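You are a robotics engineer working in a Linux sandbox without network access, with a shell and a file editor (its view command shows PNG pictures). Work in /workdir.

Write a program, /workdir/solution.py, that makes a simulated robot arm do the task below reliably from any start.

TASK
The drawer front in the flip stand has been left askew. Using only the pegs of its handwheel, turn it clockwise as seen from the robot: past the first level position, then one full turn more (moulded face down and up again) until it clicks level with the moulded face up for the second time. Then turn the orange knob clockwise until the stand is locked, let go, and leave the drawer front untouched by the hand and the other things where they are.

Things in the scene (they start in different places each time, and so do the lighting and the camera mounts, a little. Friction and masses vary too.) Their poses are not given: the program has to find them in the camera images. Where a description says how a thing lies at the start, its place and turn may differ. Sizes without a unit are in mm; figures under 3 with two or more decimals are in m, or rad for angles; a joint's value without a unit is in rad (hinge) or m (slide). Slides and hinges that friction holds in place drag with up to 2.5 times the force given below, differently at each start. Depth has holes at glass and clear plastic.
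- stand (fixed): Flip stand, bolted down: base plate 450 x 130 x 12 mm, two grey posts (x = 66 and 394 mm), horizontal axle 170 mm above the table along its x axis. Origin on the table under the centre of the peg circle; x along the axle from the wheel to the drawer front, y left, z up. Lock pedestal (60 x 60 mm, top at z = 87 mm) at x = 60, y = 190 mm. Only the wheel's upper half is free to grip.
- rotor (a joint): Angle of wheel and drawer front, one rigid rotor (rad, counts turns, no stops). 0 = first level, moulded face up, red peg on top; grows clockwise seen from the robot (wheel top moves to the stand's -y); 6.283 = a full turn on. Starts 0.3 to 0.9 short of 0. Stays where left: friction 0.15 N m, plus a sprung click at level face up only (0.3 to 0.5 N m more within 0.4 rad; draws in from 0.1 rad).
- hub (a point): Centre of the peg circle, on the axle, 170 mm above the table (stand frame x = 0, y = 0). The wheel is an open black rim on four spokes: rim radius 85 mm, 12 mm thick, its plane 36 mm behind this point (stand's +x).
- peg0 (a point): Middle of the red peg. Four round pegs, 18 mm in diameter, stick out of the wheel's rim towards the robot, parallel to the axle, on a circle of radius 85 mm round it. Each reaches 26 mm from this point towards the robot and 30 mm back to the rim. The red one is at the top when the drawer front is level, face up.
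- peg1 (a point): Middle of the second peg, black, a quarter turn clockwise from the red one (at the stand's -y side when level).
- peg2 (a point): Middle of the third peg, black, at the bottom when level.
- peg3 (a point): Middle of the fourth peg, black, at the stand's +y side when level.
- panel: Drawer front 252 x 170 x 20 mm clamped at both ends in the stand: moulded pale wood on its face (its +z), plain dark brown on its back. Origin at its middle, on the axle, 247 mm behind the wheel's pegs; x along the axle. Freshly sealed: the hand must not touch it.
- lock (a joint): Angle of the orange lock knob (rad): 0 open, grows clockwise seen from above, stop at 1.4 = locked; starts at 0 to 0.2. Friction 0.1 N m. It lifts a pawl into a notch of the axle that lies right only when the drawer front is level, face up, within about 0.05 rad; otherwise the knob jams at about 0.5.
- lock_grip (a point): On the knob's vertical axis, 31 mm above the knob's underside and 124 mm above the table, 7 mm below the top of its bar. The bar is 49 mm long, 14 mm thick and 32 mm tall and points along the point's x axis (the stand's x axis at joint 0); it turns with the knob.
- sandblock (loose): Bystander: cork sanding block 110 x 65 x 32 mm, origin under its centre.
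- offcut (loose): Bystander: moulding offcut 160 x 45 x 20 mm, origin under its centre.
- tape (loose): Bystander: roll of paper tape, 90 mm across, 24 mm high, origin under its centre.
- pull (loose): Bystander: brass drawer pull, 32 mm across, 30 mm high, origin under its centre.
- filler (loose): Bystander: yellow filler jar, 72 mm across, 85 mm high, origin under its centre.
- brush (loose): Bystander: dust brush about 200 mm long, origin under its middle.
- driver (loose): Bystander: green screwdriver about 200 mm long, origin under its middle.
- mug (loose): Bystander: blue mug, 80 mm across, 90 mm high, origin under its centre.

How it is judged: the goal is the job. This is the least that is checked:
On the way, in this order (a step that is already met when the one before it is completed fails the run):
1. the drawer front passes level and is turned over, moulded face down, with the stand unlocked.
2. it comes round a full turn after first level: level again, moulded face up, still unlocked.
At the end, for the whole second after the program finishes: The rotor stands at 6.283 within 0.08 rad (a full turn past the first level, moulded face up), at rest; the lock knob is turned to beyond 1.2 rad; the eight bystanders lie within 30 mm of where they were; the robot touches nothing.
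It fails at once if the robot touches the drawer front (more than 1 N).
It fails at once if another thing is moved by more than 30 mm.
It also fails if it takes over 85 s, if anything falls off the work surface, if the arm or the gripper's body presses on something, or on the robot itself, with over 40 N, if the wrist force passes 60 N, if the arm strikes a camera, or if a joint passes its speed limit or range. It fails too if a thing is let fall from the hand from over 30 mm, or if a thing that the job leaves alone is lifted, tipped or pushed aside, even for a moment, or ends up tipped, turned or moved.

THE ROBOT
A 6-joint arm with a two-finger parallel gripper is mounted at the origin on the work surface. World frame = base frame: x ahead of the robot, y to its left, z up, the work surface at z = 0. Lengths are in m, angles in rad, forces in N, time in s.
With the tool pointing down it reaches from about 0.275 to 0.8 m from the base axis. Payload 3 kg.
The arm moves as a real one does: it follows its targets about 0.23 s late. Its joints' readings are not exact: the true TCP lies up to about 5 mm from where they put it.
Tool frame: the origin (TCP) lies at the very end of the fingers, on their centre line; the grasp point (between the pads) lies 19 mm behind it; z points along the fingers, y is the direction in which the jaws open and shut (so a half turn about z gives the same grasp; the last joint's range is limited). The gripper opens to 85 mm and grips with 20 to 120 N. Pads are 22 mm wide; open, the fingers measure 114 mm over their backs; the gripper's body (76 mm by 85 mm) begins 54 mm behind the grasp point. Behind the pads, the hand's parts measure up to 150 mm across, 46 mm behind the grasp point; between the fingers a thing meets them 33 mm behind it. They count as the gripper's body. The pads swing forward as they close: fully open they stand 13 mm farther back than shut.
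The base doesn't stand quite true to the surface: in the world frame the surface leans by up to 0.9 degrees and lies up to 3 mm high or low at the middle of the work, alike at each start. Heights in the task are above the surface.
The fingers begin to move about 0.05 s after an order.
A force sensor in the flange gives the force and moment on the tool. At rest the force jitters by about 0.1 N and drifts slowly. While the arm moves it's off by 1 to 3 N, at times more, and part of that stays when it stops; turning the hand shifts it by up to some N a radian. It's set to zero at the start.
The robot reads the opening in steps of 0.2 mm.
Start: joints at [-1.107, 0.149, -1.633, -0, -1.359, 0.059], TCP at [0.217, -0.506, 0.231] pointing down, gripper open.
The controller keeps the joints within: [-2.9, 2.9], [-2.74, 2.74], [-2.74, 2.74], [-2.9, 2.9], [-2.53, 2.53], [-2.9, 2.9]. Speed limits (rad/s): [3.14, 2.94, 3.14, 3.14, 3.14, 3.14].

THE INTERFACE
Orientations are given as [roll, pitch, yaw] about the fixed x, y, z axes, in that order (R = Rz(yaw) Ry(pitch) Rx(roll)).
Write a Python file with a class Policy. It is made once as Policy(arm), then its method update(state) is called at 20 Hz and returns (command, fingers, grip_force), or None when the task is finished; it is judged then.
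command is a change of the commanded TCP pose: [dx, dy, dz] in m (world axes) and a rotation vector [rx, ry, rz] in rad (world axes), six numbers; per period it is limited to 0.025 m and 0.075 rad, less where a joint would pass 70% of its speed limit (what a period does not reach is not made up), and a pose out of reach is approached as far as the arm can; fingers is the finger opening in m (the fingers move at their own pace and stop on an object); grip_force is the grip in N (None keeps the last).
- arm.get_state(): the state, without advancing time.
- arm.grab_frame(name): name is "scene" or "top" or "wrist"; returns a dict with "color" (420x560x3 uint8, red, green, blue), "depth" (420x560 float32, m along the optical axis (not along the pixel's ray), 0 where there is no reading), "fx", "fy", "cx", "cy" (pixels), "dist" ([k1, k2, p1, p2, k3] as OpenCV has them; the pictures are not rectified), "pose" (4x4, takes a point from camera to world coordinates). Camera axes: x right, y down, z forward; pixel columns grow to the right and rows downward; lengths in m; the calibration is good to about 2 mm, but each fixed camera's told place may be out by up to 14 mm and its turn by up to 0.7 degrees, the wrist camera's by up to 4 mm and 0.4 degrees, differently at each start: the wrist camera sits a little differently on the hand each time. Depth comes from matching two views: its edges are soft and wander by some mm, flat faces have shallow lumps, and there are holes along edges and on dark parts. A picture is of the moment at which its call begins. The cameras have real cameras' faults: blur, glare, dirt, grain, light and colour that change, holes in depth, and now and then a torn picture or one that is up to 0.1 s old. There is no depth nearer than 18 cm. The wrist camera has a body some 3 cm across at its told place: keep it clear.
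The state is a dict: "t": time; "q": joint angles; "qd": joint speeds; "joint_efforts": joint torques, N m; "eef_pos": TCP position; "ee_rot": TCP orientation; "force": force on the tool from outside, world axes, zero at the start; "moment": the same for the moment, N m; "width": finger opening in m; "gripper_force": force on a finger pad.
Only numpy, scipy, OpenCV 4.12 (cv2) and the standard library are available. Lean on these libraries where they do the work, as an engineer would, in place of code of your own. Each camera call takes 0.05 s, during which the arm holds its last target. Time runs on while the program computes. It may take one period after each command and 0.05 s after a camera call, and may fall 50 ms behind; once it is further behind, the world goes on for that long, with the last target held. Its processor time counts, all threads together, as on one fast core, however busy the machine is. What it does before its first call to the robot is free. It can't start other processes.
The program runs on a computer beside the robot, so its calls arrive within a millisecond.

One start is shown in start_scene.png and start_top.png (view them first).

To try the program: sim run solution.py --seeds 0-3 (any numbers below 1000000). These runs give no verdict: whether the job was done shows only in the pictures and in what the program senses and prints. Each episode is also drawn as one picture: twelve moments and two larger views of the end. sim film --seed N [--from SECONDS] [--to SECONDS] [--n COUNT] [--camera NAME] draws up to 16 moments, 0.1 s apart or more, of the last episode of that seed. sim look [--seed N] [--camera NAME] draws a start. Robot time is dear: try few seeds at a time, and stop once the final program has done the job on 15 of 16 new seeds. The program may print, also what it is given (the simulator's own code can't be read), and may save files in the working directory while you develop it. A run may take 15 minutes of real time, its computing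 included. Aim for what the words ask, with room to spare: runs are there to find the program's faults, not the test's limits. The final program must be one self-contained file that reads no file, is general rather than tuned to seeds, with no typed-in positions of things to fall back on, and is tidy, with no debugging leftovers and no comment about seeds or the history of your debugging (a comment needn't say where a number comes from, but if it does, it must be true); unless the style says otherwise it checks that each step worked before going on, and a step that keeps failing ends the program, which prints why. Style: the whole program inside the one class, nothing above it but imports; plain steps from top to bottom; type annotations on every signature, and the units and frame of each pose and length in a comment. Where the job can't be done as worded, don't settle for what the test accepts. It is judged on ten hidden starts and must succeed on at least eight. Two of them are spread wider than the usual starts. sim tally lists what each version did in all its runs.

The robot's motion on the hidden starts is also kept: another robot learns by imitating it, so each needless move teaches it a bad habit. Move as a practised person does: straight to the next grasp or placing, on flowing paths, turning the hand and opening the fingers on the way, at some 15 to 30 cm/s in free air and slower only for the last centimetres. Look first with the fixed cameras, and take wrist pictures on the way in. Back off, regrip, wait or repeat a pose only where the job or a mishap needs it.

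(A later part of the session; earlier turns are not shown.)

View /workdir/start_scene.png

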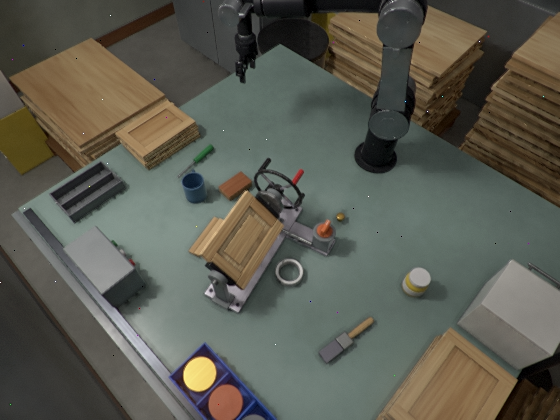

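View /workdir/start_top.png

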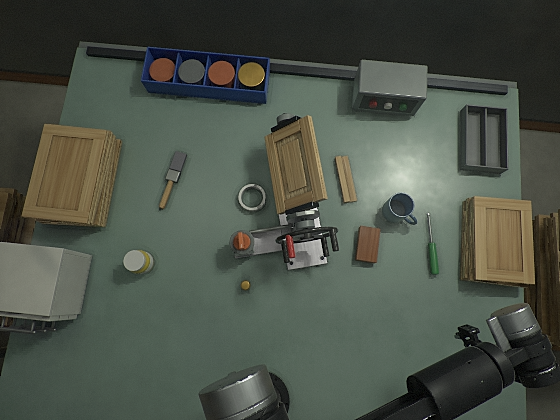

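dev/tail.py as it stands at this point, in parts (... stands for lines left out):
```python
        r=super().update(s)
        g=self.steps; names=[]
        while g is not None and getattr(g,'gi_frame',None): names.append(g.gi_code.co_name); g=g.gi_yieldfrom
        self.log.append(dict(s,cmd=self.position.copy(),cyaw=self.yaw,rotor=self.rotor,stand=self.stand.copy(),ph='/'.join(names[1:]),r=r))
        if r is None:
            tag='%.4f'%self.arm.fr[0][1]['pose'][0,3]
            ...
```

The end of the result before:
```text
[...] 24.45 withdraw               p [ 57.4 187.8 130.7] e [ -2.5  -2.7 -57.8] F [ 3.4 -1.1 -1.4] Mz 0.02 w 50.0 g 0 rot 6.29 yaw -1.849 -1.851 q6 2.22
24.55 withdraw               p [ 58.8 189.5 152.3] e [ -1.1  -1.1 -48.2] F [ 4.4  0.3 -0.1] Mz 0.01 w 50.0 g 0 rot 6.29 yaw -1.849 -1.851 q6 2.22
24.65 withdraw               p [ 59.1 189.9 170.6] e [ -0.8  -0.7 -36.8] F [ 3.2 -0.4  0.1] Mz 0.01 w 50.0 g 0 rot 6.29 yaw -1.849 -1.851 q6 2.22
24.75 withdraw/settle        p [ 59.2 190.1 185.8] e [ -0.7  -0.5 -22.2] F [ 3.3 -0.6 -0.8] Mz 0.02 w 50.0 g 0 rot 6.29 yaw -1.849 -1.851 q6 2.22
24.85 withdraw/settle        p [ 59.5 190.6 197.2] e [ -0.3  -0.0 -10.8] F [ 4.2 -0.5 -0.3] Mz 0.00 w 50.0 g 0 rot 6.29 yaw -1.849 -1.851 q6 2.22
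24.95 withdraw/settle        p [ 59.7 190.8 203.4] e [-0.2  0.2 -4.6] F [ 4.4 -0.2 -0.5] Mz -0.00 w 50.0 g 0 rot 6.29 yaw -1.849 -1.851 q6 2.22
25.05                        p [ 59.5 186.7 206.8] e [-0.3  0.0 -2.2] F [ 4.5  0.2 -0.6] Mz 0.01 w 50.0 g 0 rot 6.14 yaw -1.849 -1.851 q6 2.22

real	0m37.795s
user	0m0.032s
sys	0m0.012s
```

View /workdir/pics/film_10_0.png

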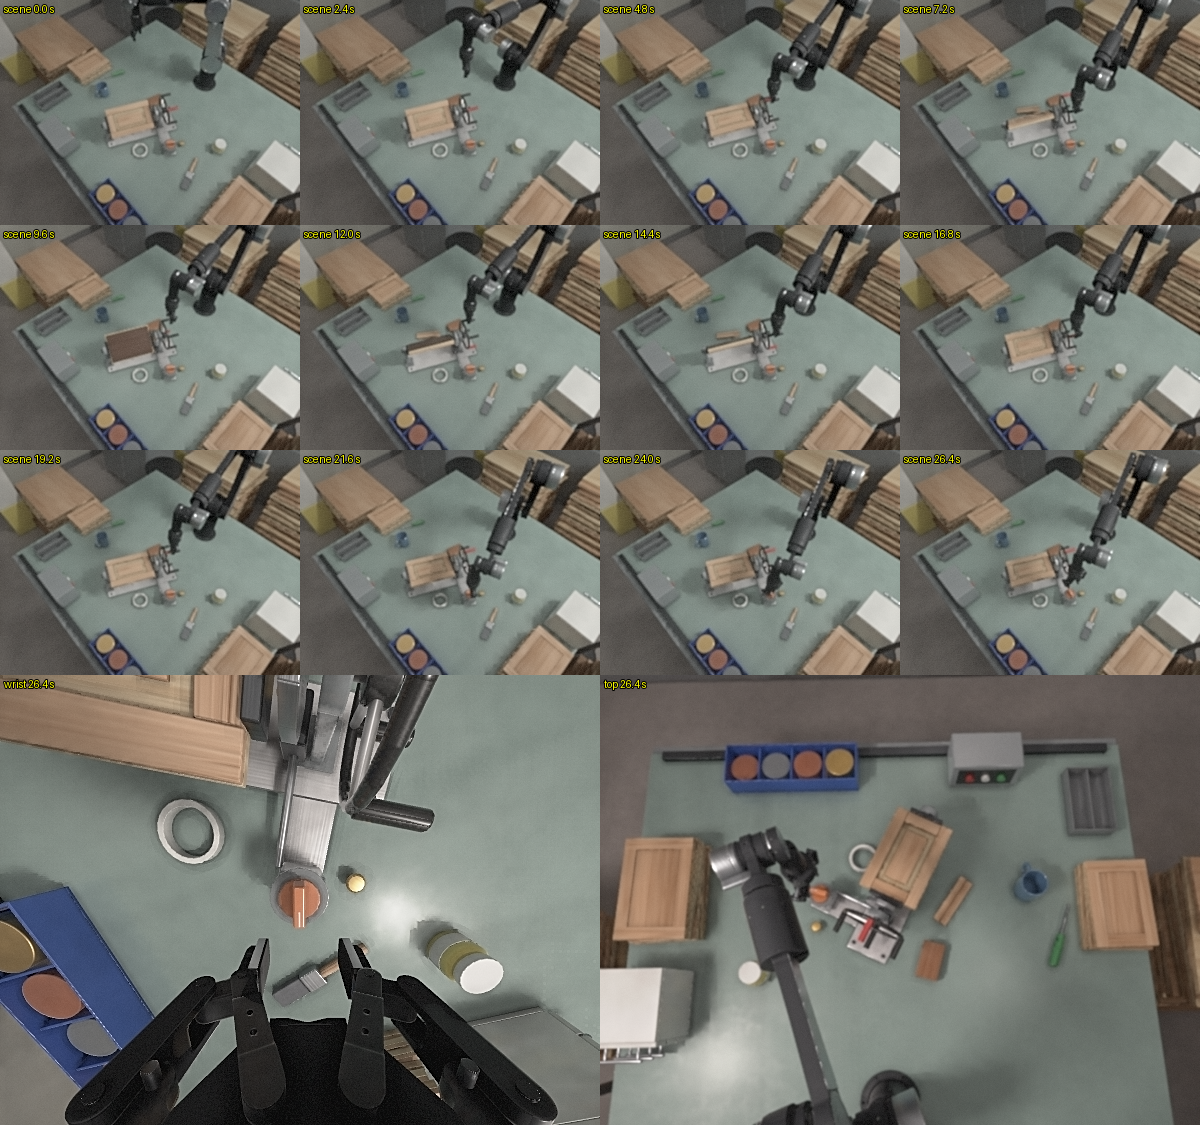

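```bash
cd /workdir; python3 - <<'E'
s=open('solution.py').read()
perc=s[s.index('    # ---------------------------------------------------------------- perception'):]
head='''from typing import Any, Callable, Generator, Optional

import cv2
import numpy as np
from scipy.interpolate import BPoly
from scipy.optimize import least_squares
from scipy.spatial.transform import Rotation


class Policy:
    """Turns the flip stand's handwheel a full turn past level, then locks the stand.

    The hand takes the peg that is coming up, carries it a quarter turn over the top of the wheel
    and reaches back for the next one. It holds the peg snugly but does not clamp it, so that the
    peg can turn between the pads, and it leans with the wheel, so that it pushes along the circle.

    Units are m, rad, N and s. Frames:
      world  the robot's base frame.
      table  the world frame tilted and raised onto the work surface as one picture shows it.
      stand  origin on the table under the peg circle, x along the axle to the drawer front, z up.
    A "pose" is [x, y, z, lean, yaw] of the TCP in the world frame: the hand points down, leans
    about its own x axis (clockwise seen from the robot) and is turned by yaw about the vertical.
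    A "fit" is [x, y, yaw, rotor, lock]: the stand's place in the table frame and its two joints.
    """

    Command = tuple[np.ndarray, float, float]  # TCP step (m, rad, world), opening (m), grip (N)
    Steps = Generator[Command, None, Any]

    # The stand (m, stand frame; angles in rad).
    AXLE_HEIGHT = 0.170
    PEG_CIRCLE = 0.085
    KNOB_GRIP = np.array([0.060, 0.190, 0.124])
    BAR_WIDTH = 0.014
    LOCK_STOP = 1.4
    FULL_TURN = 2 * np.pi

    # The hand and its motion.
    PERIOD = 0.05  # s
    PAD_DEPTH = 0.019  # m, from the TCP back to the grasp point
    OPEN = 0.055  # m, between the pads while they are lowered over a peg or the bar
    SNUG = 0.0185  # m, between the pads round an 18 mm peg
    GRIP = 30.0  # N
    LEAN = 0.5  # the hand's lean as a share of its peg's angle from the top
    FREE_SPEED = 0.30  # m/s
    WHEEL_SPEED = 0.14  # m/s, along the peg circle
    FORCE_LIMIT = 40.0  # N, on the tool
    LEVEL_TOLERANCE = 0.02  # rad
    TRIES = 3

    def __init__(self, arm: Any) -> None:
        self.arm = arm
        self.state = arm.get_state()
        self.pose = np.r_[self.state["eef_pos"], 0.0, self.state["ee_rot"][2]]  # commanded, world
        self.fingers = self.OPEN  # commanded opening, m
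        self.stand = np.eye(4)  # stand frame to world, m
        self.rotor = 0.0  # rad, 0 at the first level position
        self.lock = 0.0  # rad, 0 open
        self.steps = self.do_job()

    def update(self, state: dict) -> Optional[Command]:
        self.state = state
        try:
            if np.linalg.norm(state["force"]) > self.FORCE_LIMIT:
                raise RuntimeError("the hand has run into something")
            return next(self.steps, None)
        except RuntimeError as fault:
            print(f"Stopped at {state['t']:.1f} s: {fault}")
            return None

    # ---------------------------------------------------------------- the job

    def do_job(self) -> Steps:
        self.find_stand()
        yield from self.take_first_peg()
        # `top` is the rotor angle (rad) at which the peg in the hand is uppermost.
        for top in np.arange(4) * np.pi / 2:
            yield from self.turn_wheel(top, top + np.pi / 4)
            yield from self.take_peg(top + np.pi / 2)
        for _ in range(self.TRIES):
            yield from self.set_level()
            yield from self.take_knob()
            if (yield from self.turn_knob()):
                yield from self.withdraw()
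                print("The drawer front is level and the stand is locked.")
                return
            yield from self.take_peg(self.FULL_TURN)
        raise RuntimeError("the knob keeps jamming")

    def take_first_peg(self) -> Steps:
        """Swing in over the wheel, finding it exactly on the way, and take the red peg."""
        above = np.r_[self.to_world(np.array([0.0, -0.05, 0.42])), 0.0, self.stand_yaw()]
        yield from self.reach(lambda: self.peg_pose(self.rotor), above, 0.14, self.view_stand)
        yield from self.close_fingers(self.SNUG)

    def take_peg(self, top: float) -> Steps:
        """Let go, check in passing where the wheel stands, and take the peg uppermost at `top`."""
        yield from self.reach(lambda: self.peg_pose(self.rotor - top), self.backed_off(self.pose, 0.08), 0.08, self.view_rotor)
        yield from self.close_fingers(self.SNUG)

    def turn_wheel(self, top: float, end: float) -> Steps:
        """Carry the peg along its circle until the rotor is at `end` (rad)."""
        start = self.rotor
        length = abs(end - start) * self.PEG_CIRCLE  # m
        for done in self.pace(length, self.WHEEL_SPEED, lambda: 0.0):
            self.rotor = start + (end - start) * done / length
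            yield self.command(self.peg_pose(self.rotor - top))
        yield from self.settle(0.03)

    def set_level(self) -> Steps:
        """Bring the red peg to the top, and make up what the wrist camera shows to be missing."""
        aim = self.FULL_TURN  # rad, where the hand is sent
        for _ in range(2 * self.TRIES):
            yield from self.turn_wheel(self.FULL_TURN, aim)
            yield from self.settle(0.005)
            if self.view_rotor():
                error, self.rotor = self.rotor - self.FULL_TURN, aim
                print("level error", error)
                if abs(error) < self.LEVEL_TOLERANCE:
                    self.rotor = self.FULL_TURN + error
                    return
                aim -= error
        raise RuntimeError("the drawer front does not come level")

    def take_knob(self) -> Steps:
        """Let go of the peg, find the knob exactly on the way to it, and grip its bar."""
        yield from self.reach(self.knob_pose, self.backed_off(self.pose, 0.11), 0.20, self.view_stand)
        yield from self.close_fingers(0.0)
        if abs(self.state["width"] - self.BAR_WIDTH) > 0.004:
            raise RuntimeError("the knob's bar is not between the fingers")

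    def turn_knob(self) -> Steps:
        """Turn the knob until it resists. True at its stop; if it jams early, turn it back."""
        gripped, speed = self.pose[4], 0.0  # rad, world; rad/s
        while self.state["moment"][2] - self.rest["moment"][2] < 0.45:
            left = self.LOCK_STOP - (self.stand_yaw() - self.pose[4])  # rad
            if left < -0.15:
                break
            speed = min(speed + 0.25, 1.1, max(0.3, 4.0 * left))
            yield self.command(self.pose + np.r_[self.give(), 0.0, 0.0, -speed * self.PERIOD])
        turned = self.stand_yaw() - self.state["ee_rot"][2]
        print("turned", turned)
        if turned > self.LOCK_STOP - 0.12 and self.state["width"] > self.BAR_WIDTH / 2:
            return True
        while self.pose[4] < gripped:
            yield self.command(self.pose + np.r_[self.give(), 0.0, 0.0, 0.04])
        yield from self.settle(0.03)
        return False

    def withdraw(self) -> Steps:
        """Open the fingers and lift them clear of the knob."""
        self.fingers = self.OPEN
        start = self.pose.copy()
        for done in self.pace(0.07, self.FREE_SPEED, lambda: 0.0):
            yield self.command(self.backed_off(start, done))
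        yield from self.settle(0.03)

    # ---------------------------------------------------------------- poses

    def to_world(self, point: np.ndarray) -> np.ndarray:
        """A point of the stand frame in the world frame (m)."""
        return self.stand[:3, :3] @ point + self.stand[:3, 3]

    def stand_yaw(self) -> float:
        """Direction of the axle (rad, world)."""
        return float(np.arctan2(self.stand[1, 0], self.stand[0, 0]))

    def peg_pose(self, angle: float) -> np.ndarray:
        """The pose (m, rad, world) that holds a peg standing `angle` rad clockwise of the top."""
        y, z = self.PEG_CIRCLE * np.array([-np.sin(angle), np.cos(angle)])  # m, from the axle
        peg = self.to_world(np.array([-0.004, y, self.AXLE_HEIGHT + z]))  # a little away from the rim
        return self.backed_off(np.r_[peg, self.LEAN * angle, self.stand_yaw()], -self.PAD_DEPTH)

    def knob_pose(self) -> np.ndarray:
        """The pose (m, rad, world) that holds the knob's bar, the fingertips clear of its foot."""
        pose = np.r_[self.to_world(self.KNOB_GRIP), 0.0, self.stand_yaw() - self.lock]
        return self.backed_off(pose, 0.003 - self.PAD_DEPTH)

    @staticmethod
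    def turn_of(pose: np.ndarray) -> Rotation:
        """The rotation (world) from a hand that points straight down at yaw 0 to a pose."""
        return Rotation.from_euler("xz", pose[3:])

    def backed_off(self, pose: np.ndarray, distance: float) -> np.ndarray:
        """A pose (m, rad, world) drawn back by `distance` (m) along the fingers."""
        return pose + np.r_[self.turn_of(pose).apply([0.0, 0.0, distance]), 0.0, 0.0]

    # ---------------------------------------------------------------- motion

    def command(self, pose: np.ndarray) -> Command:
        """One period's step towards a pose (m, rad, world), within the controller's limits."""
        step = pose - self.pose
        step /= max(1.0, np.linalg.norm(step[:3]) / 0.024, np.linalg.norm(step[3:]) / 0.07)
        turn = self.turn_of(self.pose + step) * self.turn_of(self.pose).inv()
        self.pose = self.pose + step
        return np.r_[step[:3], turn.as_rotvec()], self.fingers, self.GRIP

    def pace(self, length: float, top_speed: float, reserve: Callable[[], float]) -> Generator[float, None, None]:
        """Distance covered (m), period by period, on a path that is started and ended gently.

        The last `reserve()` m of the path are not entered. Time spent on pictures is made up.
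        """
        done, speed, then = 0.0, 0.0, self.state["t"] - self.PERIOD
        while done < length:
            elapsed, then = min(self.state["t"] - then, 2 * self.PERIOD), self.state["t"]
            end = max(length - reserve(), done)
            speed = min(top_speed, speed + 0.8 * elapsed, np.sqrt(2 * 0.5 * (end - done)))
            done = min(done + speed * elapsed, end)
            yield done

    def reach(self, goal: Callable[[], np.ndarray], via: np.ndarray, lead_in: float, view: Callable[[], bool]) -> Steps:
        """Open the fingers and arch towards the pose `via`, then along the fingers into `goal()`.

        `lead_in` (m) sets how long the last, straight part is. On the way `view` takes wrist
        pictures, which move the goal; the hand does not go in before one of them is trusted.
        """
        self.fingers = self.OPEN
        planned = goal()
        u = np.linspace(0.0, 1.0, 80)
        path = BPoly(np.array([self.pose, via, self.backed_off(planned, lead_in), planned])[:, None], [0, 1])
        strides = np.linalg.norm(np.diff(path(u), axis=0) * [1, 1, 1, 0.15, 0.15], axis=1)  # m
        along = np.r_[0.0, np.cumsum(strides)]
        start, shift, trusted, pictures, last_picture = self.pose.copy(), np.zeros(5), False, 0, 0.0
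        self.previous = None
        for done in self.pace(along[-1], self.FREE_SPEED, lambda: 0.0 if trusted else 0.45 * lead_in):
            shift += np.clip(goal() - planned - shift, -self.SHIFT_RATE, self.SHIFT_RATE)
            share = np.interp(done, along, u)
            yield self.command(path(share) + share * shift)
            near = np.linalg.norm((self.state["eef_pos"] - planned[:3])[:2]) < 0.15
            clear = self.state["eef_pos"][2] > min(start[2] + 0.03, path(share)[2] - 0.005)
            if not trusted and near and clear and self.state["t"] > last_picture + 0.17:
                if pictures == 12:
                    raise RuntimeError("the wrist camera does not show the stand as it should be")
                pictures, last_picture = pictures + 1, self.state["t"]
                trusted = view()
        yield from self.settle(0.08)

    SHIFT_RATE = np.array([0.003, 0.003, 0.003, 0.02, 0.02])

    def settle(self, speed: float) -> Steps:
        """Let the arm catch up with its target, until no joint is faster than `speed` (rad/s)."""
        for period in range(15):
            if period > 3 and np.abs(self.state["qd"]).max() < 3 * speed:
                return
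            yield self.command(self.pose)

    def close_fingers(self, width: float) -> Steps:
        """Close the fingers to `width` (m), or as far as they go."""
        self.fingers, self.rest = width, self.state
        for period in range(20):
            before = self.state["width"]
            yield self.command(self.pose)
            if self.state["width"] < width + 0.012 and width > 0 or period > 3 and before - self.state["width"] < 0.001:
                return

    def give(self) -> np.ndarray:
        """A small level step (m, world) that yields to the sideways force on the hand."""
        force = (self.state["force"] - self.rest["force"])[:2]
        size = np.linalg.norm(force)
        return 3e-5 * force * max(size - 4.0, 0.0) / max(size, 4.0)

'''
a=perc.index('    def look('); b=perc.index('    def adopt(')
perc=perc[:a]+'''    def view_stand(self) -> bool:
        """Take over the stand's place from a wrist picture; true if the one before agrees."""
        seen = self.look()
        if seen is None:
            return False
        self.adopt(*seen)
        before, self.previous = self.previous, self.stand[:3, 3]
        return before is not None and bool(np.linalg.norm(before - self.previous) < 0.003)

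    def view_rotor(self) -> bool:
        """Take over the rotor's angle from a wrist picture; true if it is about as expected."""
        seen = self.look()
        if seen is None or abs(seen[1][3] - self.rotor) > 0.2:
            return False
        print("   rotor diff", seen[1][3] - self.rotor)
        self.rotor = float(seen[1][3])
        return True

    def look(self) -> Optional[tuple[np.ndarray, np.ndarray]]:
        table, points = self.scan("wrist")
        stand = np.linalg.solve(table, self.stand)
        guess = np.r_[stand[:2, 3], np.arctan2(stand[1, 0], stand[0, 0]), self.rotor, self.lock]
        fit, match = self.fit_stand(points, guess, (0.008, 0.002), 5)
        return (table, fit) if match > 0.6 else None

'''+perc[b:]
open('solution.py','w').write(head+perc)
t=open('dev/tail.py').read().replace("cmd=self.position.copy(),cyaw=self.yaw","cmd=self.pose[:3].copy(),cyaw=self.pose[4],pose=self.pose.copy(),lock=self.lock")
open('dev/tail.py','w').write(t)
E
sh dev/run.sh 0; python3 dev/log.py 0.3266 3 9.5 2;  python3 dev/log.py 0.3266 15.5 99 2
```

```text
seed 0: ran (23.05 s)
  peaks (forces smoothed over 0.04 s; joint_speed as a share of its limit): {'wrist_N': 31.66, 'joint_speed': 0.41}
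  printed:
      fit t=0.00 [ 0.4513  0.0574 -0.4761 -0.6     0.1   ] 0.73 ms 11
      fit t=0.00 [ 0.4561  0.0538 -0.4693 -0.6133  0.1   ] 0.76 ms 12
      fit t=2.15 [ 0.4529  0.054  -0.4505 -0.6075  0.2014] 0.91 ms 20
      fit t=2.35 [ 0.4532  0.0539 -0.4497 -0.6079  0.1392] 0.91 ms 15
      fit t=4.85 [ 0.4467  0.0571 -0.4978  0.8159  0.1383] 0.65 ms 11
       rotor diff 0.03046169033103363
      fit t=7.95 [ 0.4475  0.0561 -0.5138  2.3486  0.1493] 0.59 ms 23
      fit t=8.40 [ 0.4546  0.0508 -0.4473  2.3321  0.1786] 0.78 ms 11
       rotor diff -0.02404693724940188
      fit t=11.05 [ 0.4473  0.0565 -0.4972  3.9337  0.1499] 0.66 ms 15
       rotor diff 0.006707347284856446
      fit t=14.15 [ 0.4475  0.0562 -0.5213  5.4846  0.1039] 0.59 ms 17
      fit t=14.60 [ 0.4545  0.0509 -0.4525  5.4732  0.1867] 0.78 ms 11
       rotor diff -0.02461808974836277
      fit t=16.95 [ 0.454   0.0523 -0.4504  6.2872  0.1865] 0.78 ms 16
       rotor diff 0.004028249061840405
    level error 0.004028249061840405
      fit t=17.65 [ 0.4546  0.0525 -0.4512  6.2862  0.1937] 0.89 ms 12
      fit t=17.85 [ 0.4552  0.0523 -0.4512  6.2856  0.1741] 0.89 ms 11
    turned 1.419031419703886
    The drawer front is level and the stand is locked.
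    tag 0.3266
seed 0 drawn, picture: /workdir/pics/film_11_0.png
1 run
 3.05 take_first_peg/reach/s p [ -3.9  43.9 236.9] e [ 0.1  1.2 15.2] F [-3.1 -3.0 -1.7] Mz 0.00 w 54.9 g 0 rot -0.61 yaw -0.452 -0.450 q6 0.87
 3.15 take_first_peg/close_f p [ -3.9  42.9 229.2] e [0.1 0.2 7.5] F [-3.7 -3.3 -2.3] Mz -0.01 w 54.9 g 0 rot -0.61 yaw -0.452 -0.450 q6 0.87
 3.25 take_first_peg/close_f p [ -3.7  42.7 225.8] e [ 0.3 -0.0  4.2] F [-3.6 -3.2 -0.7] Mz -0.00 w 49.2 g 0 rot -0.61 yaw -0.451 -0.450 q6 0.88
 3.35 take_first_peg/close_f p [ -3.6  42.7 224.2] e [ 0.4 -0.1  2.5] F [-4.1 -3.3 -0.7] Mz -0.02 w 34.3 g 0 rot -0.61 yaw -0.451 -0.450 q6 0.88
 3.45 turn_wheel             p [ -3.4  43.2 223.4] e [ 0.5  4.9 -1.3] F [-5.2 -2.7  0.3] Mz -0.03 w 19.7 g 0 rot -0.54 yaw -0.450 -0.450 q6 0.88
 3.55 turn_wheel             p [ -3.7  42.9 222.4] e [ 0.2 14.8 -7.8] F [-3.8 -0.9  0.1] Mz 0.00 w 18.4 g 1 rot -0.38 yaw -0.449 -0.450 q6 0.88
 3.65 turn_wheel             p [ -3.9  41.4 220.8] e [  0.1  25.1 -13.3] F [-2.9  4.5  0.4] Mz 0.03 w 18.4 g 3 rot -0.22 yaw -0.440 -0.450 q6 0.86
 3.75 turn_wheel             p [ -4.4  36.0 223.4] e [ -0.5  32.0 -12.4] F [-2.7  4.7  0.8] Mz -0.01 w 18.4 g 3 rot -0.05 yaw -0.438 -0.450 q6 0.83
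 3.85 turn_wheel             p [ -4.6  27.2 227.9] e [-0.6 35.6 -7.6] F [-4.5  8.5  5.2] Mz -0.07 w 18.4 g 5 rot 0.11 yaw -0.437 -0.450 q6 0.78
 3.95 turn_wheel             p [ -4.7  15.9 231.2] e [-0.8 36.4 -1.8] F [-3.9  4.3  3.7] Mz -0.03 w 18.4 g 3 rot 0.27 yaw -0.437 -0.450 q6 0.72
 4.05 turn_wheel             p [ -5.2   2.7 231.9] e [-1.2 34.8  3.5] F [-3.6 -0.0  1.5] Mz 0.00 w 18.4 g 1 rot 0.44 yaw -0.436 -0.450 q6 0.64
 4.15 turn_wheel             p [ -5.3  -8.7 231.1] e [-1.3 34.0  9.3] F [-4.2  4.1  5.6] Mz -0.02 w 18.4 g 3 rot 0.60 yaw -0.436 -0.450 q6 0.56
 4.25 turn_wheel             p [ -5.6 -21.1 228.0] e [-1.7 29.1 12.7] F [-2.5  0.4  4.4] Mz -0.02 w 18.4 g 2 rot 0.73 yaw -0.434 -0.450 q6 0.46
 4.35 turn_wheel             p [ -6.3 -32.6 222.6] e [-2.4 20.3 10.1] F [-2.7 -1.0  3.4] Mz -0.01 w 18.4 g 2 rot 0.79 yaw -0.435 -0.450 q6 0.36
 4.45 turn_wheel/settle      p [ -6.5 -41.5 217.1] e [-2.5 11.4  4.6] F [-3.5 -0.5  3.4] Mz 0.02 w 18.4 g 1 rot 0.79 yaw -0.438 -0.450 q6 0.27
 4.55 turn_wheel/settle      p [ -6.5 -47.5 212.9] e [-2.5  5.4  0.4] F [-4.5  1.9 -0.3] Mz 0.08 w 18.4 g 2 rot 0.79 yaw -0.442 -0.450 q6 0.21
 4.65 turn_wheel/settle      p [ -6.4 -50.3 210.8] e [-2.4  2.7 -1.7] F [-5.2  1.5 -0.5] Mz 0.13 w 18.4 g 2 rot 0.79 yaw -0.443 -0.450 q6 0.17
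 4.75 turn_wheel/settle      p [ -5.7 -51.2 211.0] e [-1.8  1.7 -1.5] F [-5.3  1.0  0.4] Mz 0.15 w 18.4 g 2 rot 0.79 yaw -0.444 -0.450 q6 0.16
 4.85 take_peg/reach         p [ -4.8 -51.8 212.0] e [-0.9  3.2 -6.3] F [-5.2  1.2 -0.2] Mz 0.16 w 18.4 g 2 rot 0.82 yaw -0.446 -0.450 q6 0.15
 5.00 take_peg/reach         p [ -3.5 -53.4 213.3] e [  0.5   0.8 -29.2] F [-4.4 -2.6  0.9] Mz 0.08 w 39.2 g 0 rot 0.82 yaw -0.449 -0.450 q6 0.15
 5.10 take_peg/reach         p [ -4.4 -53.9 215.8] e [ -0.4 -13.4 -42.3] F [-4.9 -2.5 -0.7] Mz 0.10 w 53.8 g 0 rot 0.82 yaw -0.454 -0.450 q6 0.15
 5.20 take_peg/reach         p [ -5.3 -55.3 227.4] e [ -1.2 -35.9 -39.3] F [-4.0 -4.2 -0.6] Mz 0.09 w 54.9 g 0 rot 0.82 yaw -0.462 -0.450 q6 0.20
 5.30 take_peg/reach         p [ -3.9 -49.5 244.4] e [  0.2 -52.5 -24.4] F [-3.1 -3.2  0.2] Mz 0.07 w 54.9 g 0 rot 0.82 yaw -0.464 -0.450 q6 0.29
 5.40 take_peg/reach         p [ -3.7 -36.2 258.0] e [  0.4 -61.4  -7.2] F [-4.9 -3.3 -0.3] Mz 0.05 w 54.9 g 0 rot 0.82 yaw -0.462 -0.450 q6 0.42
 5.50 take_peg/reach         p [ -3.7 -18.3 264.7] e [  0.4 -61.4   8.7] F [-4.6 -3.9  0.4] Mz 0.05 w 54.9 g 0 rot 0.82 yaw -0.459 -0.450 q6 0.54
 5.60 take_peg/reach         p [ -3.3   1.7 265.8] e [  0.7 -51.6  23.6] F [-4.4 -2.6  0.9] Mz 0.02 w 54.9 g 0 rot 0.82 yaw -0.458 -0.450 q6 0.66
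 5.70 take_peg/reach         p [ -2.8  21.1 261.2] e [  1.2 -33.8  33.5] F [-3.8 -2.3  0.2] Mz 0.03 w 54.9 g 0 rot 0.82 yaw -0.457 -0.450 q6 0.76
 5.80 take_peg/reach         p [ -2.6  36.2 251.2] e [  1.4 -16.3  33.5] F [-4.0 -2.0 -0.5] Mz -0.00 w 54.9 g 0 rot 0.82 yaw -0.457 -0.450 q6 0.82
 5.90 take_peg/reach         p [ -2.9  44.8 238.4] e [ 1.0 -6.4 24.1] F [-4.0 -3.5 -0.4] Mz -0.03 w 54.9 g 0 rot 0.82 yaw -0.456 -0.450 q6 0.87
 6.00 take_peg/reach/settle  p [ -3.4  47.5 227.2] e [ 0.6 -3.7 12.9] F [-3.6 -1.8 -1.9] Mz -0.03 w 54.9 g 0 rot 0.82 yaw -0.456 -0.450 q6 0.89
 6.10 take_peg/reach/settle  p [ -3.4  48.1 221.2] e [ 0.6 -3.1  6.9] F [-4.3 -2.2 -1.6] Mz -0.03 w 54.9 g 0 rot 0.82 yaw -0.456 -0.450 q6 0.90
 6.20 take_peg/close_fingers p [ -3.7  48.7 218.2] e [ 0.3 -2.5  3.9] F [-3.5 -3.0 -1.2] Mz -0.03 w 54.9 g 0 rot 0.82 yaw -0.454 -0.450 q6 0.91
 6.30 take_peg/close_fingers p [ -4.0  49.2 216.5] e [-0.1 -1.9  2.3] F [-4.2 -3.2 -1.5] Mz -0.02 w 41.8 g 0 rot 0.82 yaw -0.453 -0.450 q6 0.91
 6.40 turn_wheel             p [ -3.9  50.8 216.3] e [0.0 0.9 0.8] F [-3.5  2.1  0.3] Mz -0.01 w 26.7 g 2 rot 0.84 yaw -0.451 -0.450 q6 0.91
 6.50 turn_wheel             p [ -3.9  51.5 216.6] e [ 0.0  8.4 -4.8] F [-4.3 -2.6 -1.4] Mz -0.04 w 18.4 g 0 rot 0.96 yaw -0.450 -0.450 q6 0.92
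 6.60 turn_wheel             p [ -3.6  51.6 216.7] e [  0.3  19.0 -11.4] F [-5.0 -2.0 -1.8] Mz -0.09 w 18.4 g 1 rot 1.12 yaw -0.447 -0.450 q6 0.91
 6.70 turn_wheel             p [ -3.1  49.7 218.1] e [  0.9  28.7 -14.7] F [-2.9  6.6  0.9] Mz -0.05 w 18.4 g 3 rot 1.29 yaw -0.440 -0.450 q6 0.89
 6.80 turn_wheel             p [ -3.2  42.9 223.5] e [  0.8  34.0 -12.0] F [-4.3  5.2  1.6] Mz -0.05 w 18.4 g 3 rot 1.45 yaw -0.438 -0.450 q6 0.85
 6.90 turn_wheel             p [ -3.3  32.7 229.1] e [ 0.7 36.2 -6.8] F [-4.4  3.3  4.5] Mz -0.05 w 18.4 g 3 rot 1.62 yaw -0.438 -0.450 q6 0.81
 7.00 turn_wheel             p [ -3.3  21.1 233.1] e [ 0.7 36.9 -1.2] F [-4.4  3.4  2.9] Mz -0.02 w 18.4 g 3 rot 1.78 yaw -0.438 -0.450 q6 0.74
 7.10 turn_wheel             p [ -3.4   8.8 235.1] e [ 0.5 36.5  4.7] F [-4.1  3.1  4.0] Mz -0.01 w 18.4 g 2 rot 1.95 yaw -0.437 -0.450 q6 0.67
 7.20 turn_wheel             p [ -3.6  -3.7 235.0] e [ 0.4 35.0 10.4] F [-4.0  2.4  3.8] Mz -0.00 w 18.4 g 2 rot 2.11 yaw -0.436 -0.450 q6 0.59
 7.30 turn_wheel             p [ -3.9 -15.9 232.8] e [ 0.1 31.9 15.2] F [-3.1  0.8  3.9] Mz -0.01 w 18.4 g 2 rot 2.26 yaw -0.435 -0.450 q6 0.50
 7.40 turn_wheel             p [ -4.2 -27.5 228.5] e [-0.3 25.1 15.6] F [-3.4  0.4  5.4] Mz -0.02 w 18.4 g 2 rot 2.35 yaw -0.434 -0.450 q6 0.40
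 7.50 turn_wheel/settle      p [ -4.5 -37.7 222.9] e [-0.6 15.2 10.3] F [-3.5 -0.1  4.9] Mz 0.00 w 18.4 g 2 rot 2.36 yaw -0.436 -0.450 q6 0.30
 7.60 turn_wheel/settle      p [ -4.6 -45.2 217.9] e [-0.6  7.7  5.4] F [-4.4 -0.9  3.2] Mz 0.09 w 18.4 g 1 rot 2.36 yaw -0.440 -0.450 q6 0.23
 7.70 turn_wheel/settle      p [ -4.6 -49.2 215.0] e [-0.6  3.8  2.5] F [-5.7  1.2 -0.1] Mz 0.17 w 18.4 g 2 rot 2.36 yaw -0.442 -0.450 q6 0.19
 7.80 turn_wheel/settle      p [ -4.4 -50.6 213.8] e [-0.5  2.3  1.3] F [-6.2  1.5  0.9] Mz 0.21 w 18.4 g 2 rot 2.36 yaw -0.443 -0.450 q6 0.16
 7.90 take_peg/reach         p [ -4.2 -51.4 213.4] e [-0.2  2.3 -1.0] F [-5.9  1.9  0.6] Mz 0.18 w 18.4 g 2 rot 2.36 yaw -0.445 -0.450 q6 0.15
 8.05 take_peg/reach         p [ -3.4 -53.0 213.6] e [  0.7   3.3 -19.9] F [-4.0 -1.7  1.0] Mz 0.07 w 31.8 g 0 rot 2.36 yaw -0.448 -0.450 q6 0.15
 8.15 take_peg/reach         p [ -2.8 -53.6 214.7] e [  1.2  -5.1 -35.9] F [-3.6 -2.5  1.2] Mz 0.06 w 46.6 g 0 rot 2.36 yaw -0.450 -0.450 q6 0.15
 8.25 take_peg/reach         p [ -5.3 -55.0 220.7] e [ -1.2 -25.3 -42.1] F [-4.1 -3.9  0.3] Mz 0.09 w 54.9 g 0 rot 2.36 yaw -0.460 -0.450 q6 0.17
 8.35 take_peg/reach         p [ -4.5 -53.4 235.4] e [ -0.4 -45.9 -32.3] F [-4.0 -5.0  0.9] Mz 0.07 w 54.9 g 0 rot 2.36 yaw -0.464 -0.450 q6 0.24
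 8.50 take_peg/reach         p [ -3.6 -36.0 257.5] e [  0.5 -52.2  -7.6] F [-4.0 -1.7  1.1] Mz 0.06 w 54.9 g 0 rot 2.33 yaw -0.460 -0.450 q6 0.42
 8.60 take_peg/reach         p [ -3.7 -20.8 263.7] e [  0.4 -59.9   7.2] F [-3.1 -3.8  0.2] Mz 0.04 w 54.9 g 0 rot 2.33 yaw -0.458 -0.450 q6 0.52
 8.70 take_peg/reach         p [ -3.7  -4.1 265.5] e [  0.4 -59.8  25.9] F [-3.9 -3.8  1.0] Mz 0.03 w 54.9 g 0 rot 2.33 yaw -0.460 -0.450 q6 0.63
 8.80 take_peg/reach         p [ -2.8  15.7 262.0] e [  1.2 -41.9  37.2] F [-3.4 -2.2 -0.1] Mz 0.00 w 54.9 g 0 rot 2.33 yaw -0.460 -0.450 q6 0.74
 8.90 take_peg/reach         p [ -2.1  34.1 251.1] e [  1.9 -21.1  36.4] F [-3.4 -2.9 -0.9] Mz -0.00 w 54.9 g 0 rot 2.33 yaw -0.458 -0.450 q6 0.82
 9.00 take_peg/reach         p [ -2.6  45.3 236.4] e [ 1.4 -8.7 25.2] F [-4.1 -2.8 -0.8] Mz -0.01 w 54.9 g 0 rot 2.33 yaw -0.457 -0.450 q6 0.87
 9.10 take_peg/reach/settle  p [ -3.3  49.3 224.3] e [ 0.7 -4.7 13.1] F [-4.3 -2.6 -2.2] Mz -0.04 w 54.9 g 0 rot 2.33 yaw -0.456 -0.450 q6 0.90
 9.20 take_peg/reach/settle  p [ -3.4  50.3 217.8] e [ 0.6 -3.7  6.6] F [-3.7 -3.5 -1.7] Mz -0.02 w 54.9 g 0 rot 2.33 yaw -0.456 -0.450 q6 0.92
 9.30 take_peg/close_fingers p [ -3.3  51.4 215.2] e [ 0.7 -2.5  4.0] F [-3.7 -3.3 -1.4] Mz -0.02 w 54.9 g 0 rot 2.33 yaw -0.454 -0.450 q6 0.92
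 9.40 take_peg/close_fingers p [ -3.3  52.5 213.9] e [ 0.7 -1.4  2.7] F [-3.8 -3.3 -1.7] Mz -0.03 w 41.8 g 0 rot 2.33 yaw -0.453 -0.450 q6 0.93
 9.50 turn_wheel             p [ -3.5  53.2 213.0] e [0.5 0.4 0.4] F [-4.0 -3.4 -2.2] Mz -0.03 w 26.7 g 0 rot 2.36 yaw -0.451 -0.450 q6 0.93
15.55 take_peg/close_fingers p [ -3.3  52.1 214.4] e [ 0.7 -1.9  3.3] F [-3.8 -4.1 -2.1] Mz -0.03 w 49.2 g 0 rot 5.47 yaw -0.454 -0.450 q6 0.93
15.65 take_peg/close_fingers p [ -3.4  52.9 213.4] e [ 0.6 -1.1  2.2] F [-2.9 -3.2 -1.9] Mz -0.02 w 34.3 g 0 rot 5.47 yaw -0.452 -0.450 q6 0.93
15.75 set_level/turn_wheel   p [ -3.6  54.0 213.0] e [ 0.4  3.6 -2.1] F [-2.8 -3.3 -1.0] Mz -0.00 w 19.7 g 0 rot 5.54 yaw -0.451 -0.450 q6 0.93
15.85 set_level/turn_wheel   p [ -3.6  54.1 212.9] e [ 0.4 12.7 -9.7] F [-4.2 -3.3 -1.8] Mz -0.03 w 18.4 g 0 rot 5.70 yaw -0.450 -0.450 q6 0.93
15.95 set_level/turn_wheel   p [ -3.6  53.2 214.3] e [  0.4  22.5 -14.7] F [-5.2  2.4 -1.5] Mz -0.12 w 18.4 g 2 rot 5.86 yaw -0.443 -0.450 q6 0.92
16.05 set_level/turn_wheel   p [ -3.6  49.7 218.0] e [  0.4  30.6 -15.4] F [-3.1  5.6  1.0] Mz 0.01 w 18.4 g 3 rot 6.03 yaw -0.439 -0.450 q6 0.89
16.15 set_level/turn_wheel   p [ -3.7  41.5 224.6] e [  0.3  33.8 -11.0] F [-3.0  5.0  0.9] Mz -0.04 w 18.4 g 3 rot 6.18 yaw -0.438 -0.450 q6 0.85
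16.25 set_level/turn_wheel   p [ -3.8  31.0 230.1] e [ 0.2 30.3 -5.9] F [-3.9 11.6  4.8] Mz -0.11 w 18.4 g 7 rot 6.27 yaw -0.438 -0.450 q6 0.80
16.35 set_level/turn_wheel/s p [ -3.8  20.7 234.3] e [ 0.2 20.8 -1.7] F [-4.7  4.2  4.3] Mz -0.07 w 18.4 g 3 rot 6.28 yaw -0.439 -0.450 q6 0.74
16.45 set_level/turn_wheel/s p [ -3.9  10.8 236.7] e [ 0.0 10.9  0.7] F [-3.8 -0.7  1.6] Mz -0.01 w 18.4 g 1 rot 6.28 yaw -0.442 -0.450 q6 0.70
16.55 set_level/turn_wheel/s p [ -3.9   5.1 237.4] e [0.0 5.2 1.4] F [-4.6 -1.3  0.6] Mz 0.03 w 18.4 g 0 rot 6.28 yaw -0.444 -0.450 q6 0.67
16.65 set_level/turn_wheel/s p [ -3.9   2.6 236.8] e [0.1 2.7 0.8] F [-4.4 -1.9  0.0] Mz 0.02 w 18.4 g 0 rot 6.28 yaw -0.446 -0.450 q6 0.65
16.75 set_level/settle       p [ -3.8   1.2 236.4] e [0.1 1.3 0.4] F [-5.1  0.0  1.3] Mz 0.02 w 18.4 g 1 rot 6.28 yaw -0.447 -0.450 q6 0.65
16.85 set_level/settle       p [ -3.8   1.0 236.4] e [0.1 1.1 0.4] F [-5.0  1.7  0.0] Mz 0.01 w 18.4 g 2 rot 6.28 yaw -0.448 -0.450 q6 0.64
16.95 take_knob/reach        p [ -3.8   0.8 236.4] e [ 0.1  0.9 -1.6] F [-4.5  2.9 -0.5] Mz 0.01 w 18.4 g 3 rot 6.29 yaw -0.448 -0.450 q6 0.64
17.10 take_knob/reach        p [ -3.8   0.4 236.4] e [ -0.7  -2.5 -21.3] F [-3.5 -2.0 -0.1] Mz 0.02 w 24.4 g 0 rot 6.29 yaw -0.449 -0.452 q6 0.64
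17.20 take_knob/reach        p [ -3.9  -0.0 237.1] e [ -4.1 -12.8 -39.8] F [-3.6 -2.6 -1.4] Mz 0.03 w 39.2 g 0 rot 6.29 yaw -0.449 -0.459 q6 0.64
17.30 take_knob/reach        p [ -4.5  -0.4 245.8] e [-12.1 -35.7 -47.0] F [-5.4 -3.2 -1.8] Mz 0.03 w 53.8 g 0 rot 6.29 yaw -0.452 -0.475 q6 0.64
17.40 take_knob/reach        p [  0.3   5.2 265.6] e [-16.7 -58.0 -30.8] F [-5.2 -4.0 -0.5] Mz 0.04 w 54.9 g 0 rot 6.29 yaw -0.463 -0.496 q6 0.66
17.50 take_knob/reach        p [  6.7  19.5 283.8] e [-19.5 -71.3  -6.4] F [-4.5 -3.3  0.1] Mz 0.02 w 54.9 g 0 rot 6.29 yaw -0.477 -0.516 q6 0.69
17.60 take_knob/reach        p [ 14.6  40.7 293.8] e [-20.0 -75.3  17.1] F [-4.2 -2.6 -0.8] Mz 0.02 w 54.9 g 0 rot 6.29 yaw -0.492 -0.534 q6 0.73
17.75 take_knob/reach        p [ 25.0  77.2 293.7] e [-18.5 -66.6  42.2] F [-3.7 -1.6  0.0] Mz 0.04 w 54.9 g 0 rot 6.29 yaw -0.518 -0.579 q6 0.79
17.85 take_knob/reach        p [ 30.3  96.8 286.3] e [-19.4 -65.4  60.2] F [-4.0 -1.8 -0.4] Mz 0.02 w 54.9 g 0 rot 6.29 yaw -0.536 -0.596 q6 0.83
18.00 take_knob/reach        p [ 42.2 127.8 263.3] e [-13.7 -51.8  78.2] F [-4.2 -1.1 -0.2] Mz 0.02 w 54.9 g 0 rot 6.29 yaw -0.576 -0.612 q6 0.90
18.10 take_knob/reach        p [ 48.3 144.3 243.5] e [ -9.9 -41.4  84.3] F [-4.0 -2.9  0.7] Mz 0.03 w 54.9 g 0 rot 6.29 yaw -0.593 -0.619 q6 0.93
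18.20 take_knob/reach        p [ 54.5 160.1 216.5] e [ -4.9 -28.5  78.4] F [-3.2 -2.7 -0.8] Mz 0.02 w 54.9 g 0 rot 6.29 yaw -0.607 -0.622 q6 0.95
18.30 take_knob/reach        p [ 58.8 171.4 188.6] e [ -1.0 -18.3  66.5] F [-2.2 -1.6 -0.2] Mz 0.01 w 54.9 g 0 rot 6.29 yaw -0.616 -0.624 q6 0.97
18.40 take_knob/reach        p [ 63.0 180.1 166.7] e [ 3.0 -9.9 55.1] F [-2.9 -1.0 -0.2] Mz 0.02 w 54.9 g 0 rot 6.29 yaw -0.623 -0.625 q6 0.98
18.50 take_knob/reach        p [ 64.9 184.3 147.7] e [ 4.9 -5.6 39.7] F [-3.7 -2.4 -0.3] Mz 0.02 w 54.9 g 0 rot 6.29 yaw -0.627 -0.625 q6 0.99
18.60 take_knob/reach/settle p [ 64.8 186.3 131.7] e [ 4.8 -3.6 23.7] F [-4.1 -1.8 -0.6] Mz 0.02 w 54.9 g 0 rot 6.29 yaw -0.629 -0.625 q6 0.99
18.70 take_knob/reach/settle p [ 63.2 187.5 120.0] e [ 3.1 -2.4 12.0] F [-2.6 -2.0 -1.1] Mz 0.01 w 54.9 g 0 rot 6.29 yaw -0.628 -0.625 q6 0.99
18.80 take_knob/close_finger p [ 61.8 188.5 114.1] e [ 1.8 -1.4  6.1] F [-3.5 -1.5 -0.5] Mz 0.03 w 54.9 g 0 rot 6.29 yaw -0.627 -0.625 q6 1.00
18.90 take_knob/close_finger p [ 61.1 189.3 111.6] e [ 1.1 -0.6  3.6] F [-2.4 -1.8 -0.5] Mz 0.02 w 41.8 g 0 rot 6.29 yaw -0.626 -0.625 q6 1.00
19.00 take_knob/close_finger p [ 60.7 189.8 110.4] e [ 0.7 -0.2  2.4] F [-2.9 -2.7 -0.1] Mz 0.01 w 26.7 g 0 rot 6.29 yaw -0.625 -0.625 q6 1.00
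19.10 take_knob/close_finger p [ 60.6 190.5 109.9] e [0.6 0.6 1.9] F [-3.1  4.1  6.6] Mz -0.02 w 13.4 g 35 rot 6.29 yaw -0.625 -0.625 q6 1.00
19.20 turn_knob              p [ 60.7 190.6 109.9] e [0.6 0.7 1.9] F [-5.0 -2.9 14.7] Mz -0.02 w 13.4 g 36 rot 6.29 yaw -0.625 -0.663 q6 1.00
19.30 turn_knob              p [ 60.7 190.6 109.9] e [0.6 0.7 1.9] F [-5.5 -3.4 14.4] Mz 0.12 w 13.4 g 36 rot 6.29 yaw -0.629 -0.750 q6 1.00
19.40 turn_knob              p [ 60.7 190.6 109.9] e [0.6 0.7 1.9] F [-4.7 -2.7 13.5] Mz 0.12 w 13.4 g 36 rot 6.29 yaw -0.655 -0.860 q6 1.03
19.50 turn_knob              p [ 60.7 190.7 109.9] e [0.7 0.8 1.9] F [-3.6  1.4 12.9] Mz 0.14 w 13.4 g 36 rot 6.29 yaw -0.712 -0.970 q6 1.08
19.60 turn_knob              p [ 60.7 190.8 109.9] e [0.7 0.7 1.9] F [-1.9  5.7 11.0] Mz 0.14 w 13.4 g 35 rot 6.29 yaw -0.795 -1.080 q6 1.17
19.70 turn_knob              p [ 60.8 190.9 109.9] e [0.7 0.7 1.9] F [-2.6  6.1 11.1] Mz 0.14 w 13.4 g 36 rot 6.29 yaw -0.892 -1.190 q6 1.26
19.80 turn_knob              p [ 60.8 191.1 109.9] e [0.7 0.6 1.9] F [ 0.4  6.1 11.0] Mz 0.14 w 13.4 g 35 rot 6.29 yaw -0.996 -1.300 q6 1.37
19.90 turn_knob              p [ 60.9 191.3 109.9] e [0.6 0.6 1.9] F [ 2.5  5.7 10.6] Mz 0.13 w 13.4 g 35 rot 6.29 yaw -1.104 -1.410 q6 1.48
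20.00 turn_knob              p [ 61.1 191.5 109.9] e [0.5 0.4 1.9] F [4.1 8.2 9.4] Mz 0.15 w 13.4 g 35 rot 6.29 yaw -1.213 -1.520 q6 1.59
20.10 turn_knob              p [ 61.2 191.6 109.9] e [0.3 0.1 1.9] F [6.5 7.8 9.2] Mz 0.13 w 13.4 g 35 rot 6.29 yaw -1.322 -1.630 q6 1.70
20.20 turn_knob              p [ 61.4 191.8 109.8] e [-0.1 -0.2  1.8] F [ 7.5  9.1 21.6] Mz 0.13 w 13.4 g 37 rot 6.29 yaw -1.432 -1.710 q6 1.81
20.30 turn_knob              p [ 61.6 192.0 109.8] e [-0.2 -0.4  1.8] F [ 5.4  5.3 23.7] Mz 0.12 w 13.4 g 37 rot 6.29 yaw -1.538 -1.761 q6 1.91
20.40 turn_knob              p [ 61.8 192.2 109.8] e [-0.1 -0.2  1.8] F [ 1.0 -2.0 29.6] Mz 0.10 w 13.4 g 38 rot 6.29 yaw -1.629 -1.794 q6 2.00
20.50 turn_knob              p [ 62.0 192.3 109.7] e [ 0.0 -0.1  1.8] F [ 1.7 -4.1 29.5] Mz 0.10 w 13.4 g 38 rot 6.29 yaw -1.698 -1.824 q6 2.07
20.60 turn_knob              p [ 62.1 192.3 109.7] e [-0.0  0.0  1.7] F [ 2.7 -4.9 30.7] Mz 0.10 w 13.4 g 38 rot 6.29 yaw -1.750 -1.854 q6 2.12
20.70 turn_knob              p [ 62.1 192.4 109.7] e [-0.1  0.2  1.8] F [ 3.1 -5.8 30.3] Mz 0.10 w 13.4 g 38 rot 6.29 yaw -1.790 -1.884 q6 2.16
20.80 turn_knob              p [ 62.2 192.4 109.7] e [-0.3  0.4  1.7] F [ 3.7 -7.2 30.8] Mz 0.11 w 13.4 g 38 rot 6.29 yaw -1.825 -1.914 q6 2.20
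20.90 turn_knob              p [ 62.3 192.5 109.7] e [-0.5  0.6  1.7] F [ 5.2 -6.5 28.3] Mz 0.29 w 13.4 g 38 rot 6.29 yaw -1.857 -1.944 q6 2.23
21.00 withdraw               p [ 62.3 192.6 109.7] e [-0.4  0.7 -4.3] F [ 5.5 -6.8 29.4] Mz 1.08 w 13.4 g 45 rot 6.29 yaw -1.884 -1.944 q6 2.26
21.10 withdraw               p [ 61.9 192.3 108.2] e [ -0.9   0.4 -19.8] F [ 4.3 -0.1  0.0] Mz 0.01 w 26.5 g 0 rot 6.29 yaw -1.913 -1.944 q6 2.29
21.20 withdraw               p [ 60.7 191.0 108.4] e [ -2.0  -1.1 -39.6] F [ 4.3 -0.4  0.1] Mz 0.01 w 41.6 g 0 rot 6.29 yaw -1.928 -1.944 q6 2.30
21.30 withdraw               p [ 59.5 189.8 113.9] e [ -3.2  -2.4 -50.0] F [ 3.3 -0.1 -2.2] Mz -0.00 w 54.7 g 0 rot 6.29 yaw -1.936 -1.944 q6 2.31
21.40 withdraw               p [ 60.6 191.1 130.2] e [ -2.1  -1.1 -44.2] F [ 4.6  0.8 -1.2] Mz 0.01 w 54.9 g 0 rot 6.29 yaw -1.939 -1.944 q6 2.31
21.50 withdraw               p [ 61.9 192.6 149.4] e [ -0.7   0.4 -28.6] F [ 4.9 -0.2 -0.6] Mz 0.02 w 54.9 g 0 rot 6.29 yaw -1.941 -1.944 q6 2.31
21.60 withdraw/settle        p [ 62.4 193.3 164.1] e [ -0.3   1.1 -13.9] F [ 5.0 -0.4  0.3] Mz 0.01 w 54.9 g 0 rot 6.29 yaw -1.941 -1.944 q6 2.31
21.70 withdraw/settle        p [ 62.4 193.3 172.3] e [-0.3  1.1 -5.6] F [ 4.4 -1.0 -0.0] Mz 0.01 w 54.9 g 0 rot 6.29 yaw -1.942 -1.944 q6 2.31
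```

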